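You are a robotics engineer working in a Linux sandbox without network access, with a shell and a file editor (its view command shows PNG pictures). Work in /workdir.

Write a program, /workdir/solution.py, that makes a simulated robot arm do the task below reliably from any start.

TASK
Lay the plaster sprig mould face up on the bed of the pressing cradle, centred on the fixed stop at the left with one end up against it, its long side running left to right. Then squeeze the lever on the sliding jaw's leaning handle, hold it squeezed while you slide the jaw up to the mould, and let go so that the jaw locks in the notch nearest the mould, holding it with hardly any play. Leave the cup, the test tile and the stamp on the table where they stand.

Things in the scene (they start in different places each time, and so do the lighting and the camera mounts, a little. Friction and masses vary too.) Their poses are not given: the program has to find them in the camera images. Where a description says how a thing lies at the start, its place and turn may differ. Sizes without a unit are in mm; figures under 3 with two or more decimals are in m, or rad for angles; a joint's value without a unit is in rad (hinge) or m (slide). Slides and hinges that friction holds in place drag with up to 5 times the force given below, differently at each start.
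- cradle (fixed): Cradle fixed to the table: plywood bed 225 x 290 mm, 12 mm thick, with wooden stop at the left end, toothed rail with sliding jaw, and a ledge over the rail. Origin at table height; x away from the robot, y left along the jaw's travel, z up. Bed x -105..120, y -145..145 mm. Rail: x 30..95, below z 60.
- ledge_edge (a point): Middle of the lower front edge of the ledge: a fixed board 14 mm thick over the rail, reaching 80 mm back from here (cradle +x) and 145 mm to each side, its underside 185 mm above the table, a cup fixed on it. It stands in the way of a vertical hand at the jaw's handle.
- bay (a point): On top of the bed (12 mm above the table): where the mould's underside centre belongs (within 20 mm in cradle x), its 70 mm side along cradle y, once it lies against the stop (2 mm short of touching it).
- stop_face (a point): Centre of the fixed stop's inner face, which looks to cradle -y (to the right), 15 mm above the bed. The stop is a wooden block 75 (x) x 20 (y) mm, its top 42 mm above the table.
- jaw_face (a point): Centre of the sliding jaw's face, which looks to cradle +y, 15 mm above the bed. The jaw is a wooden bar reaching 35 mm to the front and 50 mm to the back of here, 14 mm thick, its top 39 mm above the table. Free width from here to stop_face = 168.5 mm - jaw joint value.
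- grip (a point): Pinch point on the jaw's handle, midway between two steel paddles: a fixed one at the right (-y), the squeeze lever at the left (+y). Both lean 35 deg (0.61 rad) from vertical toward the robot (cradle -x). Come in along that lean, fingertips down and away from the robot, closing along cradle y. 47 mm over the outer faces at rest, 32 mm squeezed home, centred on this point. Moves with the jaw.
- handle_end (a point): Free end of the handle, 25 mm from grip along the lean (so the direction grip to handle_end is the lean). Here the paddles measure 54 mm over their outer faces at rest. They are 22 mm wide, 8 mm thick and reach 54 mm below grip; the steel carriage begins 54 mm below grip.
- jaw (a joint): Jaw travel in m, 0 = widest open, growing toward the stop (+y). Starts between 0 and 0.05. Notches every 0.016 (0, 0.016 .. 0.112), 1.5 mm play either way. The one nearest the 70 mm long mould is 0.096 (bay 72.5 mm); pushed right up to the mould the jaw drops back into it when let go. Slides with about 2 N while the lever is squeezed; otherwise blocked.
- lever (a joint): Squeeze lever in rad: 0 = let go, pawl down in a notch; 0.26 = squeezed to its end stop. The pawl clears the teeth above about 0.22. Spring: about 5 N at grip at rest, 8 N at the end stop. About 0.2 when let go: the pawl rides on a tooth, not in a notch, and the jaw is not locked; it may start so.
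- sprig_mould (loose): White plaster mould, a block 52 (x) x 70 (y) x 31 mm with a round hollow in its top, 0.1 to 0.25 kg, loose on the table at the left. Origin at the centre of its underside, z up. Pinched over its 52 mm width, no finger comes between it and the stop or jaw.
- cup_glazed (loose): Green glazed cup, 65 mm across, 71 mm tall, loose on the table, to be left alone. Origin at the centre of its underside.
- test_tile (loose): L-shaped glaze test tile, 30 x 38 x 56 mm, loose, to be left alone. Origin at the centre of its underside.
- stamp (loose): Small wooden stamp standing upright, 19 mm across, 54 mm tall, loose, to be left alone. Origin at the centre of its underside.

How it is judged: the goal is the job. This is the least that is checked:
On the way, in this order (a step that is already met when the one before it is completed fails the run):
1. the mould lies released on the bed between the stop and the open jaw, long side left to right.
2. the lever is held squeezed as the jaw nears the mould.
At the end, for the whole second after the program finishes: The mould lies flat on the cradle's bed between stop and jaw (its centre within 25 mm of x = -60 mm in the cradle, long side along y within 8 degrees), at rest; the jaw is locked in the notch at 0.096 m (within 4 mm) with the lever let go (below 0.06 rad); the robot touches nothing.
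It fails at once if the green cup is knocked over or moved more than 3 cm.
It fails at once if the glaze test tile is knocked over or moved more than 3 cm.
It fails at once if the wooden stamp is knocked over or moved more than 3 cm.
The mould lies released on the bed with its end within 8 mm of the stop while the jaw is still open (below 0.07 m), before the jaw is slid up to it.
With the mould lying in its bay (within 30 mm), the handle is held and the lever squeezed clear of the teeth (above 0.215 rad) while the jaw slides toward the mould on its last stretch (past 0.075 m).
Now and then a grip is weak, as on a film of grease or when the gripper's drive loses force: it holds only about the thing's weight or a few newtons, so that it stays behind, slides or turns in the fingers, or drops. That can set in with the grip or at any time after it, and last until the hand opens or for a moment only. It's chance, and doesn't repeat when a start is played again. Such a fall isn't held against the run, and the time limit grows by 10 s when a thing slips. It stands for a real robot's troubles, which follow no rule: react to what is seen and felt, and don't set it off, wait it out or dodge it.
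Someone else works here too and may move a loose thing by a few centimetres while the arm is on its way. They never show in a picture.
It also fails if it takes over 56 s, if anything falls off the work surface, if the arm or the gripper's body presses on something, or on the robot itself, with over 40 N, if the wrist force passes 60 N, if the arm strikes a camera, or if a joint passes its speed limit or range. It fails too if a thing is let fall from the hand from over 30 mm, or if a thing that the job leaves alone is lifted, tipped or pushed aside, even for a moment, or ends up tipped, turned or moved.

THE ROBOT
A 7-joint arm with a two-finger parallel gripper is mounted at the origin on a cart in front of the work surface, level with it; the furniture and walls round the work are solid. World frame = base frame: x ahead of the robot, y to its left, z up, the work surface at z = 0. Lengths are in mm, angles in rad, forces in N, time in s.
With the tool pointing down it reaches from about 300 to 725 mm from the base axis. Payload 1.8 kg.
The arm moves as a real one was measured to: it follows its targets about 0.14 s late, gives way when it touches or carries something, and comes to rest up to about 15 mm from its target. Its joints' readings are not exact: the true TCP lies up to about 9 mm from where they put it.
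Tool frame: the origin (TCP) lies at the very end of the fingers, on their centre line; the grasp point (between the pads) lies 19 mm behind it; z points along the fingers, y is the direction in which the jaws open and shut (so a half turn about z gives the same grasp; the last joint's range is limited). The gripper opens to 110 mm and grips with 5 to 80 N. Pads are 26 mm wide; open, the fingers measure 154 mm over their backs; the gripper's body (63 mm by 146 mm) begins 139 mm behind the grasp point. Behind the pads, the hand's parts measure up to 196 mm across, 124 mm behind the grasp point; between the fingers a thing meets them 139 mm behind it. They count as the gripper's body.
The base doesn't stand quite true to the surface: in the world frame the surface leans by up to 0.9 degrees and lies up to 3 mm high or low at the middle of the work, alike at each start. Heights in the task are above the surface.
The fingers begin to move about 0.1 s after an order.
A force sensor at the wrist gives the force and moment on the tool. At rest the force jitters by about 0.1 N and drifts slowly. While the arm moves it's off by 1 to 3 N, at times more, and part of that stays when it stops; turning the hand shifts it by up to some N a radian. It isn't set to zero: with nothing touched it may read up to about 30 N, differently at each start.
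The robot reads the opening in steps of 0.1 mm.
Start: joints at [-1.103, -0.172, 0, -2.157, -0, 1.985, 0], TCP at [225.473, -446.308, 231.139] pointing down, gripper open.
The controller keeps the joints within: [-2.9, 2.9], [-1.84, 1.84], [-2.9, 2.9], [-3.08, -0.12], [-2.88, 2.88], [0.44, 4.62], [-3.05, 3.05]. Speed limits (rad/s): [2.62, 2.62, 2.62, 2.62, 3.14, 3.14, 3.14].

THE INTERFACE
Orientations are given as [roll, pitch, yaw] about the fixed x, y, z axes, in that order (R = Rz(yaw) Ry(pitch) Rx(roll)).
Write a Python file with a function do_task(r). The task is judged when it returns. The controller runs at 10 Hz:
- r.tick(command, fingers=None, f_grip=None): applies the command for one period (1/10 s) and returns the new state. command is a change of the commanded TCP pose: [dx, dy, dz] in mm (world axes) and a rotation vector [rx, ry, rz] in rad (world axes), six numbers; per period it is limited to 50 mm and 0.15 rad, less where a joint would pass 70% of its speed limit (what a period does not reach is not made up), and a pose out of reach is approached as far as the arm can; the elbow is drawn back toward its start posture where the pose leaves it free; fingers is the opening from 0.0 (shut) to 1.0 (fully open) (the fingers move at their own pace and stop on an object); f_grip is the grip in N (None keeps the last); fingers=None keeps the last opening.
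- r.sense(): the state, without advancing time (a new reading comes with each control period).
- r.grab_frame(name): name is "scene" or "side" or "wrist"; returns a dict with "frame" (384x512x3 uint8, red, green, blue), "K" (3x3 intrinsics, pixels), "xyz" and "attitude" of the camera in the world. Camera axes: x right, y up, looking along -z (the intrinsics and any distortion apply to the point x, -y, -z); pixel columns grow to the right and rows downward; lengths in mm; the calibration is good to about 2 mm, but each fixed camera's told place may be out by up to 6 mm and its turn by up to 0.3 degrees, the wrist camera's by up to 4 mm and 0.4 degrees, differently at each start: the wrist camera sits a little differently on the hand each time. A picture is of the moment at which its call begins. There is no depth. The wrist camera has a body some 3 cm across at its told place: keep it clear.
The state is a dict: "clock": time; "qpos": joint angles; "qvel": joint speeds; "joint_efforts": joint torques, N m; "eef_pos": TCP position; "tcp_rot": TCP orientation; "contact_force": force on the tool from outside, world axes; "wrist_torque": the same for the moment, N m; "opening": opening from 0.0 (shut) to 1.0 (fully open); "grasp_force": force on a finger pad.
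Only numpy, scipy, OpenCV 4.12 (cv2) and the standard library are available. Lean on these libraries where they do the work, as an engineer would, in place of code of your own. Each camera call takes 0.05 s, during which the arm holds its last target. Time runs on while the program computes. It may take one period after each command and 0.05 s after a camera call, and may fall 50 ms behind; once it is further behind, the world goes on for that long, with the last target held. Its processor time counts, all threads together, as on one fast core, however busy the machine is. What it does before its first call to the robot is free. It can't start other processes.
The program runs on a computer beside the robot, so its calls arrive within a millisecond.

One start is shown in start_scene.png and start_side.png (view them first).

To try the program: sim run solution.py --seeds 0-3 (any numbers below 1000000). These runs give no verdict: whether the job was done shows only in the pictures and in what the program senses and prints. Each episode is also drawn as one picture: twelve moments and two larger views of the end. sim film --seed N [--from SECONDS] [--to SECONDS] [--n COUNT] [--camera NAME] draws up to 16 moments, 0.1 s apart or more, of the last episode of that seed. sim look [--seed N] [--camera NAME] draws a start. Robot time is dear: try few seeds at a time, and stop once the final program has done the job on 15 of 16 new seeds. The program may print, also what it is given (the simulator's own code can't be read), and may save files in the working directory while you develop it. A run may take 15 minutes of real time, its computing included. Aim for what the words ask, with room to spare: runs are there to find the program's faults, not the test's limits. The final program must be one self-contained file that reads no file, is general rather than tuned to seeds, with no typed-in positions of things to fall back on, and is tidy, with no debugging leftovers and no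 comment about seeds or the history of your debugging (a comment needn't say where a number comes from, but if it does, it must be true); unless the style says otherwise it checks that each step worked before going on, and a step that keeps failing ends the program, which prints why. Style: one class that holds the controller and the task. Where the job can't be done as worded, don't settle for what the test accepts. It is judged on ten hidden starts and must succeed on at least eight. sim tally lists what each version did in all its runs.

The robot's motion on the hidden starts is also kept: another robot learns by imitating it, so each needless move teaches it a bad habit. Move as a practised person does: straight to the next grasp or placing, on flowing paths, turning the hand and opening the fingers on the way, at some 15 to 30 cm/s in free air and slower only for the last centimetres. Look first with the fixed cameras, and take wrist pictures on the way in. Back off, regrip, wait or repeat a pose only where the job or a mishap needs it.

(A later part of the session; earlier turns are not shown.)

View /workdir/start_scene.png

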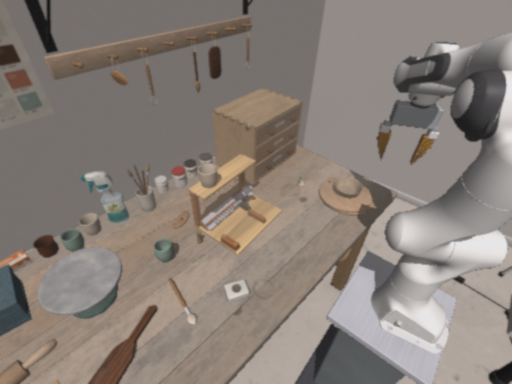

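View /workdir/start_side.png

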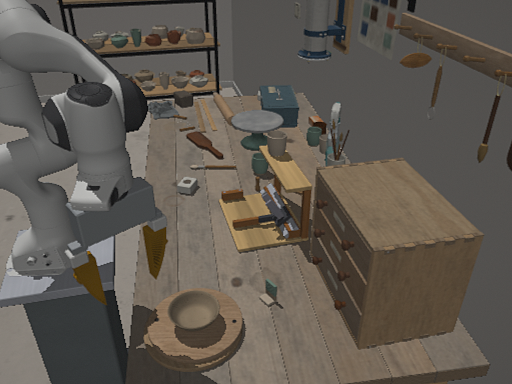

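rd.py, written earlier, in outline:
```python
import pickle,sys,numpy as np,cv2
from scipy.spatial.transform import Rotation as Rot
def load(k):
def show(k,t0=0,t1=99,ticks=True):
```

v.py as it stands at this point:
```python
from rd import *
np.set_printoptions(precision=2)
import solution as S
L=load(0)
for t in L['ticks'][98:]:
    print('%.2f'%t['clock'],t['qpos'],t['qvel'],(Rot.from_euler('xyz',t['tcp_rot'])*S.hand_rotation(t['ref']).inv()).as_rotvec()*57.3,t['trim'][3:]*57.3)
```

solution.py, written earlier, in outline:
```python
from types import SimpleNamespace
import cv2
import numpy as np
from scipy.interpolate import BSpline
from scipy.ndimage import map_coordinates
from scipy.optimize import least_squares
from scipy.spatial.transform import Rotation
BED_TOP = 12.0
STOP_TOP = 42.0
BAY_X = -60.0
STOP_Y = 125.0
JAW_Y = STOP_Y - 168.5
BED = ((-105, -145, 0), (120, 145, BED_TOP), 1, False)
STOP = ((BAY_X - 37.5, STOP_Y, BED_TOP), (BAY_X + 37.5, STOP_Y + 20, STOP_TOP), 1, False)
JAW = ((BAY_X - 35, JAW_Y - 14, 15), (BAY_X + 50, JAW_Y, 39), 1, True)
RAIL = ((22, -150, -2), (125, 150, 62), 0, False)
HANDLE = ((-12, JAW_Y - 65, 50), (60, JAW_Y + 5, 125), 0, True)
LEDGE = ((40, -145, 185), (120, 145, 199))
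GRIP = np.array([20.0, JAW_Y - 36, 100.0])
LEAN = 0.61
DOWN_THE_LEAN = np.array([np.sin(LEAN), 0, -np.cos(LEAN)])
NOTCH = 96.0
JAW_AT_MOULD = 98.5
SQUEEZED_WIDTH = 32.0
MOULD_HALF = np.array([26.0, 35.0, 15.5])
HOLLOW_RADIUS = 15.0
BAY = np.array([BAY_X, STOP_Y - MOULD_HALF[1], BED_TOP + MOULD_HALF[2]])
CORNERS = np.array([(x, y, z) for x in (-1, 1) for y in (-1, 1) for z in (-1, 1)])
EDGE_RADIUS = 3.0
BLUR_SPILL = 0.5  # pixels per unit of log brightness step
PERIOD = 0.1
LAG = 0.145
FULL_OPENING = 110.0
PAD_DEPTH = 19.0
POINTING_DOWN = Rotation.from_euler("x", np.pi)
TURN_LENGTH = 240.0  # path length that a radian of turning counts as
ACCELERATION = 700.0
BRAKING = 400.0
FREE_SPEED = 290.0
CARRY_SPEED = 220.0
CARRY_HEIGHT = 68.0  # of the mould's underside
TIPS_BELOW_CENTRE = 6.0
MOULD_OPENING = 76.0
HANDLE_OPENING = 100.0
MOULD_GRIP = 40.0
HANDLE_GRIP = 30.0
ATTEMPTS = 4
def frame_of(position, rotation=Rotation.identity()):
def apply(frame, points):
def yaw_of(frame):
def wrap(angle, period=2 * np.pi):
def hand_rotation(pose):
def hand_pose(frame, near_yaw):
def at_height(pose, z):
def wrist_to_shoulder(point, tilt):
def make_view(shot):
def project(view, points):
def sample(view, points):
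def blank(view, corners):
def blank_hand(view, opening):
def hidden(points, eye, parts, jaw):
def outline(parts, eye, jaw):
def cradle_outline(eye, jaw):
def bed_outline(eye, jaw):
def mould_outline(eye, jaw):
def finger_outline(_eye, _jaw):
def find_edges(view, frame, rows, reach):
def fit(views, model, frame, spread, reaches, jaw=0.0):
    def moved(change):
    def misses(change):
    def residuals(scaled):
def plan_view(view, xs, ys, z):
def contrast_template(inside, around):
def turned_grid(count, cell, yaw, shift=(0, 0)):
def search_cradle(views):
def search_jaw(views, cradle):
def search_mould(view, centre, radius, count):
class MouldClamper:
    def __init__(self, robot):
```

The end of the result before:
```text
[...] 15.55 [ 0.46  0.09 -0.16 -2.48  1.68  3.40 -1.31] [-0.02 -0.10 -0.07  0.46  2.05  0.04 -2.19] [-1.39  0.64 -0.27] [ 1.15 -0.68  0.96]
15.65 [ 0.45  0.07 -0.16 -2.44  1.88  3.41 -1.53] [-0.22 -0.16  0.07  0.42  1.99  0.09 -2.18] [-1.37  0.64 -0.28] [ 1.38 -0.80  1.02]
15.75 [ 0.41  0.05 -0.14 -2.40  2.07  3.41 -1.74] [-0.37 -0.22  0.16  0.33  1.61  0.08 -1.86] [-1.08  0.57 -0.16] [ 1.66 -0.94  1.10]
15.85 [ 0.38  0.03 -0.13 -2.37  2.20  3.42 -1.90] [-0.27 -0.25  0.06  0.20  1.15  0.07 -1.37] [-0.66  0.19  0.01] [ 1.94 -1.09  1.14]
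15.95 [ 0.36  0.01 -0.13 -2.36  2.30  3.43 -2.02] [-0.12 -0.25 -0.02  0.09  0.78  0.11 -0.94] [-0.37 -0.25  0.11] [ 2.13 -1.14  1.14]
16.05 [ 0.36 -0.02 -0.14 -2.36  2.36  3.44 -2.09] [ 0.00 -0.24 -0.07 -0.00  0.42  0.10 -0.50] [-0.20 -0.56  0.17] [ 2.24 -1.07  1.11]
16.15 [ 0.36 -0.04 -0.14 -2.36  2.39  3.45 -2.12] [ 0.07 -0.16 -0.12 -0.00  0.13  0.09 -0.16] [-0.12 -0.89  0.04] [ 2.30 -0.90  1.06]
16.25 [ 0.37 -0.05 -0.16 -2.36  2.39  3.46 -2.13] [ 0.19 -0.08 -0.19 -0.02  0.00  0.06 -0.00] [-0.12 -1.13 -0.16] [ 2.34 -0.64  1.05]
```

```bash
cd /workdir; cat > iksim.py <<'E'
import numpy as np
from scipy.spatial.transform import Rotation as Rot
DH=[(0,.333,0),(0,0,-np.pi/2),(0,.316,np.pi/2),(.0825,0,np.pi/2),(-.0825,.384,-np.pi/2),(0,0,np.pi/2),(.088,0,np.pi/2)]
q0=np.array([-1.103,-0.172,0,-2.157,0,1.985,0]);VM=np.array([2.62]*4+[3.14]*3)
LO=np.array([-2.9,-1.84,-2.9,-3.08,-2.88,.44,-3.05]);HI=np.array([2.9,1.84,2.9,-.12,2.88,4.62,3.05])
def fk(q):
    T=np.eye(4);o=[];z=[]
    for (a,d,al),t in zip(DH,q):
        c,s,ca,sa=np.cos(t),np.sin(t),np.cos(al),np.sin(al)
        T=T@np.array([[c,-s,0,a],[s*ca,c*ca,-sa,-d*sa],[s*sa,c*sa,ca,d*ca],[0,0,0,1]]);o.append(T[:3,3]);z.append(T[:3,2])
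    p=T[:3,3]+.3483*T[:3,2];o=np.array(o);z=np.array(z)
    return p,T[:3,:3],np.vstack([np.cross(z,p-o).T,z.T]),o
def ikstep(q,p,R,k=.04,mask=np.array([0,0,1,0,0,0,0.]),lam=1e-3,it=4):
    qn=q.copy()
    for i in range(it):
        P,Q,J,_=fk(qn);e=np.r_[p-P,Rot.from_matrix(R@Q.T).as_rotvec()]
        Ji=J.T@np.linalg.inv(J@J.T+lam**2*np.eye(6));dq=Ji@e
        if i==0: dq+=(np.eye(7)-Ji@J)@(k*mask*(q0-qn))
        qn=np.clip(qn+dq,LO,HI)
    sp=np.abs(qn-q)/(.07*VM)
    return q+(qn-q)/max(1,sp.max()),sp.max()
E
cat > v.py <<'E'
from rd import *
from iksim import *
import solution as S
np.set_printoptions(precision=2)
T=load(0)['ticks']
# commanded increments as sent
sp=[];pp=T[0]['eef_pos']*0
tg=[];tr=np.zeros(6)
for t in T:
    tg.append((t['ref'][:3]+tr[:3],Rot.from_rotvec(tr[3:])*S.hand_rotation(t['ref'])));tr=T[min(len(tg),len(T)-1)]['trim'] if 0 else t['trim']
tg=[((t['ref'][:3]+t['trim'][:3])/1e3,Rot.from_rotvec(t['trim'][3:])*S.hand_rotation(t['ref'])) for t in T]
Q=np.array([t['qpos'] for t in T])
def run(**kw):
    q=q0.copy();out=[];P,R,_,_=fk(q);prev=(P,Rot.from_matrix(R));sp=[]
    for p,r in tg:
        P,R,_,_=fk(q);q,s=ikstep(q,P+p-prev[0],(r*prev[1].inv()).as_matrix()@R,**kw);prev=(p,r);out.append(q);sp.append(s)
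    return np.array(out),np.array(sp)
for name,mask in (('q3',[0,0,1,0,0,0,0]),('all',[1]*7),('no1',[0,1,1,1,1,1,0]),('35',[0,0,1,0,1,0,0])):
  for k in (.03,.06,.1,.2):
    o,sp=run(k=k,mask=np.array(mask,float));d=(o[:-2]+o[1:-1])/2-Q[2:];print(name,k,np.sqrt((d[:100]**2).mean()).round(3),np.sqrt((d[100:]**2).mean()).round(3))
o,sp=run(k=.1)
for i in range(0,len(T),4): print(T[i]['clock'],Q[i],o[max(i-1,0)],'%.2f'%sp[i])
E
OMP_NUM_THREADS=1 python3 v.py
```

```text
q3 0.03 0.773 0.852
q3 0.06 0.135 0.141
q3 0.1 0.032 0.047
q3 0.2 0.103 0.099
all 0.03 0.801 0.698
all 0.06 0.798 0.566
all 0.1 0.788 0.577
all 0.2 0.768 0.517
no1 0.03 0.191 0.216
no1 0.06 0.039 0.052
no1 0.1 0.062 0.127
no1 0.2 0.142 0.422
35 0.03 0.268 0.663
35 0.06 0.066 0.129
35 0.1 0.045 0.159
35 0.2 0.131 0.431
0.25 [-1.10 -0.17  0.00 -2.16 -0.00  1.99 -0.00] [-1.10 -0.19  0.00 -2.18  0.00  1.99  0.01] 0.10
0.65 [-1.07 -0.24  0.04 -2.25  0.01  1.99  0.04] [-1.06 -0.34  0.05 -2.33  0.02  2.00  0.06] 0.37
1.05 [-0.96 -0.51  0.14 -2.49  0.07  1.98  0.16] [-0.95 -0.60  0.15 -2.57  0.09  1.98  0.18] 0.32
1.45 [-0.80 -0.73  0.25 -2.66  0.17  1.94  0.33] [-0.78 -0.80  0.26 -2.71  0.20  1.93  0.35] 0.27
1.85 [-0.58 -0.83  0.38 -2.73  0.29  1.92  0.55] [-0.57 -0.88  0.41 -2.75  0.33  1.91  0.56] 0.27
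2.3 [-0.37 -0.82  0.51 -2.72  0.37  1.97  0.79] [-0.40 -0.80  0.58 -2.69  0.43  1.96  0.79] 0.27
2.7 [-0.24 -0.63  0.66 -2.60  0.39  2.07  1.04] [-0.32 -0.57  0.75 -2.54  0.43  2.06  1.04] 0.41
3.15 [-0.18 -0.27  0.81 -2.38  0.22  2.19  1.36] [-0.31 -0.21  0.94 -2.32  0.23  2.18  1.37] 0.70
3.65 [-0.03  0.19  0.80 -2.15 -0.17  2.29  1.73] [-0.10  0.28  0.87 -2.12 -0.25  2.29  1.79] 0.36
4.15 [ 0.13  0.37  0.62 -2.15 -0.27  2.43  1.79] [ 0.10  0.38  0.66 -2.16 -0.33  2.43  1.85] 0.19
4.55 [ 0.23  0.38  0.53 -2.16 -0.28  2.46  1.80] [ 0.21  0.35  0.55 -2.19 -0.31  2.47  1.84] 0.12
4.95 [ 0.30  0.34  0.45 -2.18 -0.27  2.48  1.80] [ 0.28  0.29  0.47 -2.23 -0.26  2.49  1.81] 0.11
5.35 [ 0.35  0.31  0.40 -2.19 -0.21  2.47  1.77] [ 0.34  0.24  0.42 -2.23 -0.18  2.45  1.75] 0.24
5.85 [ 0.36  0.13  0.33 -2.21 -0.08  2.35  1.72] [ 0.36  0.09  0.34 -2.25 -0.06  2.34  1.69] 0.18
6.3 [ 0.35  0.07  0.21 -2.29 -0.03  2.35  1.72] [ 0.34  0.01  0.21 -2.34 -0.01  2.36  1.71] 0.16
6.75 [ 0.31  0.02  0.11 -2.35 -0.01  2.37  1.74] [ 0.30 -0.04  0.10 -2.39  0.01  2.37  1.75] 0.13
7.25 [ 0.24  0.00  0.02 -2.38 -0.00  2.38  1.79] [ 0.24 -0.04  0.01 -2.41  0.01  2.38  1.80] 0.10
7.7 [ 0.17  0.01 -0.04 -2.39  0.00  2.41  1.83] [ 0.17  0.01 -0.05 -2.40  0.02  2.43  1.84] 0.19
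8.1 [ 0.17  0.12 -0.04 -2.41  0.01  2.53  1.84] [ 0.16  0.12 -0.04 -2.40  0.03  2.53  1.84] 0.05
8.5 [ 0.17  0.13 -0.03 -2.40  0.01  2.54  1.86] [ 0.17  0.13 -0.02 -2.39  0.03  2.53  1.87] 0.02
8.9 [ 0.17  0.14 -0.02 -2.40  0.01  2.54  1.86] [ 0.17  0.15 -0.01 -2.38  0.02  2.54  1.88] 0.03
9.3 [ 0.17  0.15 -0.02 -2.40  0.01  2.55  1.86] [ 0.17  0.16 -0.01 -2.38  0.02  2.56  1.88] 0.00
9.7 [ 0.17  0.11 -0.02 -2.38  0.01  2.49  1.87] [ 0.16  0.04 -0.02 -2.39  0.02  2.45  1.87] 0.35
10.15 [ 0.17 -0.11 -0.03 -2.34  0.00  2.30  1.75] [ 0.15 -0.17 -0.03 -2.39 -0.02  2.30  1.70] 0.48
10.55 [ 0.16 -0.25 -0.09 -2.50 -0.09  2.45  1.34] [ 0.15 -0.33 -0.09 -2.57 -0.12  2.47  1.28] 0.47
10.95 [ 0.14 -0.38 -0.16 -2.69 -0.23  2.67  0.94] [ 0.13 -0.45 -0.16 -2.75 -0.26  2.69  0.88] 0.44
11.45 [ 0.07 -0.44 -0.24 -2.85 -0.46  2.96  0.55] [ 0.05 -0.48 -0.24 -2.88 -0.48  2.97  0.51] 0.49
11.95 [-0.35 -0.21  0.09 -2.85 -0.59  3.28  0.48] [-0.40 -0.16  0.13 -2.82 -0.58  3.31  0.46] 1.26
12.35 [-0.80 -0.06  0.66 -2.79 -0.07  3.35  0.08] [-0.84 -0.01  0.70 -2.76 -0.04  3.37  0.03] 0.41
12.75 [-0.76  0.02  0.67 -2.74  0.15  3.38 -0.11] [-0.69  0.05  0.59 -2.73  0.14  3.39 -0.12] 0.19
13.15 [-0.66  0.04  0.58 -2.74  0.16  3.38 -0.12] [-0.58  0.05  0.48 -2.73  0.13  3.40 -0.10] 0.12
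13.55 [-0.49  0.04  0.46 -2.73  0.37  3.39 -0.26] [-0.35  0.05  0.36 -2.72  0.37  3.40 -0.24] 0.90
13.95 [-0.08  0.07  0.26 -2.65  0.87  3.40 -0.59] [ 0.00  0.07  0.21 -2.64  0.86  3.40 -0.58] 0.31
14.35 [ 0.11  0.08  0.12 -2.62  1.00  3.40 -0.68] [ 0.13  0.09  0.12 -2.61  1.02  3.40 -0.69] 0.13
14.75 [ 0.25  0.09 -0.00 -2.60  1.09  3.40 -0.74] [ 0.23  0.10  0.07 -2.57  1.13  3.40 -0.78] 0.02
15.15 [ 0.34  0.10 -0.06 -2.60  1.09  3.40 -0.74] [ 0.24  0.10  0.06 -2.57  1.13  3.40 -0.77] 0.08
15.55 [ 0.46  0.09 -0.16 -2.48  1.68  3.40 -1.31] [ 0.35  0.05 -0.07 -2.46  1.77  3.40 -1.44] 1.44
15.95 [ 0.36  0.01 -0.13 -2.36  2.30  3.43 -2.02] [ 0.23 -0.04 -0.02 -2.35  2.39  3.43 -2.14] 0.34
```

```bash
cd /workdir; cat > sweep.py <<'E'
from iksim import *
import solution as S,itertools,sys
from scipy.interpolate import BSpline
from multiprocessing import Pool
np.set_printoptions(precision=2,suppress=True,linewidth=200)
def path(ctrl,v):
    c=np.array(ctrl)
    if len(c)==2: c=np.array([c[0],c.mean(0),c[1]])
    sp=BSpline(np.r_[0,0,np.linspace(0,1,len(c)-1),1,1],c,2);g=np.linspace(0,1,200)
    L=np.r_[0,np.linalg.norm(np.diff(sp(g),axis=0)*np.repeat([1,240],3),axis=1).cumsum()];s=0;u=0;o=[]
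    while s<L[-1]:
        u=min(v,u+70,max(20,np.sqrt(400+800*(L[-1]-s))-20));s+=u*.1;o.append(sp(np.interp(s,L,g)))
    return o
def trial(a):
    (x,y,yaw,j),th,thb=a;C=S.frame_of((x,y,0),Rot.from_euler('z',yaw))
    def hp(j,back,t): return np.r_[S.apply(C,S.GRIP+(0,j,0)+(19-back)*S.DOWN_THE_LEAN),yaw,-t*C[:2,1]]
    st=np.r_[S.apply(C,(-60,90,21)),yaw-np.pi/2,0,0];q=np.array([0,0,0,-2.4,0,2.4,1.6])
    for i in range(60): q,_=ikstep(q,st[:3]/1e3,S.hand_rotation(st).as_matrix(),k=.1,it=2)
    lu=hp(j,115,thb)
    segs=[path([st,S.at_height(st,76),S.at_height(st,lu[2]-25),lu,hp(j,50,(th+thb)/2),hp(j,0,th)],290)+[hp(j,0,th)]*6,path([hp(j,0,th),hp(98,0,th)],150)+[hp(98,0,th)]*9,path([hp(98,0,th),hp(98,60,(th+thb)/2)],180)]
    out=[];Q=[]
    for sg in segs:
        m=0
        for p in sg:
            q,s=ikstep(q,p[:3]/1e3,S.hand_rotation(p).as_matrix(),k=.1,it=3);m=max(m,s);Q.append(q)
        out.append(m)
    Q=np.array(Q)
    return out+[abs(Q[:,4]).max(),abs(Q[:,2]).max(),Q[:,3].min(),Q[:,5].max()]
if __name__=='__main__':
  cases=list(itertools.product((475,540,615),(-50,60),(-.22,0,.22),(0,48)))
  with Pool(4) as P:
    for th,thb in ((.2,.2),(.25,.2),(.3,.2),(.3,.3),(.35,.25),(.4,.3),(.5,.5),(.61,.61),(.61,.4),(.75,.75)):
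        r=np.array(P.map(trial,[(c,th,thb) for c in cases])).reshape(3,-1,7)
        print(th,thb)
        for k in range(3): print('    max',r[k].max(0),'q4min %.2f'%r[k,:,5].min(),'med',np.median(r[k],0)[:5])
E
OMP_NUM_THREADS=1 python3 sweep.py
```

```text
0.2 0.2
    max [ 0.63  0.18  0.29  0.29  0.44 -2.65  2.67] q4min -2.73 med [0.58 0.17 0.29 0.2  0.38]
    max [ 0.64  0.18  0.26  0.2   0.28 -2.46  2.63] q4min -2.52 med [0.6  0.16 0.26 0.11 0.24]
    max [ 0.63  0.15  0.24  0.16  0.1  -2.19  2.56] q4min -2.26 med [0.61 0.14 0.24 0.09 0.08]
0.25 0.2
    max [ 0.64  0.2   0.28  0.3   0.44 -2.66  2.75] q4min -2.73 med [0.57 0.18 0.28 0.23 0.38]
    max [ 0.65  0.2   0.25  0.27  0.28 -2.46  2.71] q4min -2.52 med [0.6  0.18 0.25 0.14 0.25]
    max [ 0.63  0.17  0.22  0.21  0.1  -2.21  2.65] q4min -2.28 med [0.61 0.15 0.22 0.12 0.08]
0.3 0.2
    max [ 0.64  0.22  0.28  0.34  0.45 -2.69  2.83] q4min -2.73 med [0.57 0.2  0.28 0.23 0.38]
    max [ 0.66  0.23  0.24  0.35  0.28 -2.49  2.8 ] q4min -2.54 med [0.6  0.21 0.24 0.18 0.25]
    max [ 0.63  0.19  0.21  0.27  0.1  -2.24  2.73] q4min -2.29 med [0.61 0.17 0.21 0.16 0.08]
0.3 0.3
    max [ 0.64  0.22  0.33  0.4   0.52 -2.74  2.83] q4min -2.80 med [0.56 0.2  0.32 0.31 0.42]
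    max [ 0.69  0.23  0.28  0.36  0.34 -2.55  2.8 ] q4min -2.62 med [0.59 0.21 0.28 0.2  0.3 ]
    max [ 0.67  0.19  0.25  0.29  0.14 -2.3   2.73] q4min -2.39 med [0.62 0.17 0.25 0.17 0.12]
0.35 0.25
    max [ 0.64  0.24  0.3   0.44  0.5  -2.74  2.91] q4min -2.78 med [0.56 0.23 0.3  0.28 0.4 ]
    max [ 0.68  0.27  0.26  0.45  0.31 -2.54  2.88] q4min -2.59 med [0.59 0.24 0.26 0.25 0.27]
    max [ 0.66  0.22  0.23  0.36  0.12 -2.3   2.82] q4min -2.35 med [0.61 0.19 0.22 0.21 0.1 ]
0.4 0.3
    max [ 0.65  0.31  0.33  0.59  0.6  -2.78  3.  ] q4min -2.83 med [0.55 0.29 0.32 0.34 0.43]
    max [ 0.7   0.34  0.29  0.59  0.35 -2.6   2.97] q4min -2.64 med [0.59 0.29 0.27 0.36 0.3 ]
    max [ 0.69  0.26  0.24  0.47  0.14 -2.36  2.91] q4min -2.41 med [0.62 0.22 0.24 0.3  0.12]
0.5 0.5
    max [ 0.67  0.6   0.73  1.01  1.11 -2.92  3.19] q4min -2.98 med [0.63 0.5  0.45 0.63 0.53]
    max [ 1.04  0.84  0.61  0.98  0.83 -2.72  3.16] q4min -2.80 med [0.69 0.47 0.42 0.84 0.58]
    max [ 0.92  0.37  0.34  0.82  0.36 -2.49  3.1 ] q4min -2.59 med [0.69 0.28 0.29 0.67 0.24]
0.61 0.61
    max [ 2.93  0.83  1.32  1.77  1.37 -3.01  3.45] q4min -3.07 med [0.8  0.47 0.65 0.62 0.88]
    max [ 5.29  1.21  6.49  2.32  1.73 -2.79  3.47] q4min -2.88 med [1.94 0.21 2.86 0.85 1.63]
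    max [ 4.03  0.77  2.36  1.47  1.61 -2.52  3.31] q4min -2.67 med [1.32 0.14 0.64 1.39 0.45]
0.61 0.4
    max [ 3.66  0.76  2.68  1.77  1.32 -2.91  3.45] q4min -2.97 med [0.92 0.44 1.14 0.55 0.88]
    max [ 9.64  1.03 13.47  2.64  1.69 -2.71  3.64] q4min -2.77 med [2.63 0.24 5.84 1.62 0.77]
    max [ 1.23  0.87  2.54  1.45  1.64 -2.49  3.31] q4min -2.55 med [0.96 0.15 1.45 1.34 0.44]
0.75 0.75
    max [ 3.94  0.47  1.36  1.16  1.73 -3.08  3.78] q4min -3.08 med [1.88 0.34 0.68 0.75 1.33]
    max [ 7.02  0.41  0.75  2.22  1.92 -2.84  3.86] q4min -2.98 med [2.18 0.3  0.63 0.88 1.65]
    max [10.53  0.42  0.37  2.57  2.23 -2.54  4.16] q4min -2.76 med [3.52 0.27 0.3  1.21 1.36]
```

```bash
cd /workdir; cat > v.py <<'E'
from rd import *
from iksim import *
import solution as S
np.set_printoptions(precision=2)
sets=[]
for k in (2,3):
    d=pickle.load(open(f'data/c{k}.pkl','rb'));sets.append([(q,s) for q,_,s in d['log']])
T=load(0)['ticks'];tr=[np.zeros(6)]+[t['trim'] for t in T]
sets.append([(t['ref'][:3]+t['trim'][:3],t) for t in T[:44]])
for st in sets:
    t=np.array([s['clock'] for _,s in st]);c=np.array([q for q,_ in st]);p=np.array([s['eef_pos'] for _,s in st])
    e=(p-c).ravel();A=[];sg=np.zeros(7)
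    for _,s in st:
        J=fk(s['qpos'])[2][:3]*1e3;v=s['qvel'];sg=np.where(abs(v)>.015,np.sign(v),sg);A.append(np.c_[J*v,J*sg/1e3][:,[0,1,2,3,4,5,7,8,9,10,11,12]])
    A=np.vstack(A);x=np.linalg.lstsq(A,e,rcond=None)[0];print(x,np.std(e-A@x))
    v=np.concatenate([fk(s['qpos'])[2][:3]@s['qvel']*1e3 for _,s in st]);k=v@e/(v@v);print('lag only',k,np.std(e-k*v))
from solution import *
d=pickle.load(open('data/c1.pkl','rb'));vs=[make_view(d[n]) for n in('scene','side')]
r=search_cradle(vs);print(r[:3,3],yaw_of(r)*57.3,search_jaw(vs,r))
for re in ((20,8,4),(30,20,10,5),(30,20,12,8,4)):
  f=fit(vs,cradle_outline,r,(10, 10, 2, 0.004, 0.004, 0.05, 10),re,search_jaw(vs,r));print(f.frame[:3,3],yaw_of(f.frame)*57.3,f.support,f.jaw)
for k in range(4):
  d=pickle.load(open(f'data/c{k}.pkl','rb'));vs=[make_view(d[n]) for n in('scene','side')]
  for v in ([vs[0]],[vs[1]],vs): r=search_cradle(v);print(k,r[:3,3],yaw_of(r)*57.3)
E
OMP_NUM_THREADS=1 python3 v.py
```

```text
[ -0.12  -0.20  -0.12  -0.21  -0.08  -0.16  -5.84  -3.53  -2.19   0.57 -18.82  -2.37] 3.9176616143922525
lag only -0.15764646070487537 4.958571400612193
[ -0.12  -0.21  -0.13  -0.22  -0.10  -0.16  -3.65  -5.05   0.50  -3.55 -12.64  -4.26] 4.484990850717638
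lag only -0.14779717082028423 5.635295367382892
[ -0.10  -0.21  -0.11  -0.19  -0.10  -0.15  -7.94   0.07  -7.28  -4.99 -24.41  -4.41] 4.651022724590066
lag only -0.16909056091950853 6.3545221021151335
[552.00  -2.00   0.00] -3.0002209841782523 -4.0
[567.11 -12.86  -7.23] 1.9290904156039774 0.5230125523012552 10.51927456053371
[578.92  -9.48  -7.02] 7.252475269473147 0.8616352201257862 13.84767041671553
[578.86  -9.41  -7.02] 7.242424930466061 0.8658280922431866 13.74852596038193
0 [522.00 -20.00   0.00] -9.000662952534757
0 [528.00 -38.00   0.00] -12.00088393671301
0 [522.00 -32.00   0.00] -12.00088393671301
1 [540.00  -2.00   0.00] 21.001546889247766
1 [552.00 -26.00   0.00] 0.0
1 [552.00  -2.00   0.00] -3.0002209841782523
2 [474.00 -32.00   0.00] -9.000662952534757
2 [486.00 -44.00   0.00] -9.000662952534757
2 [480.00 -38.00   0.00] -6.000441968356506
3 [594.00  52.00   0.00] -3.0002209841782523
3 [600.00  34.00   0.00] -3.0002209841782523
3 [600.00  46.00   0.00] -3.0002209841782523
```

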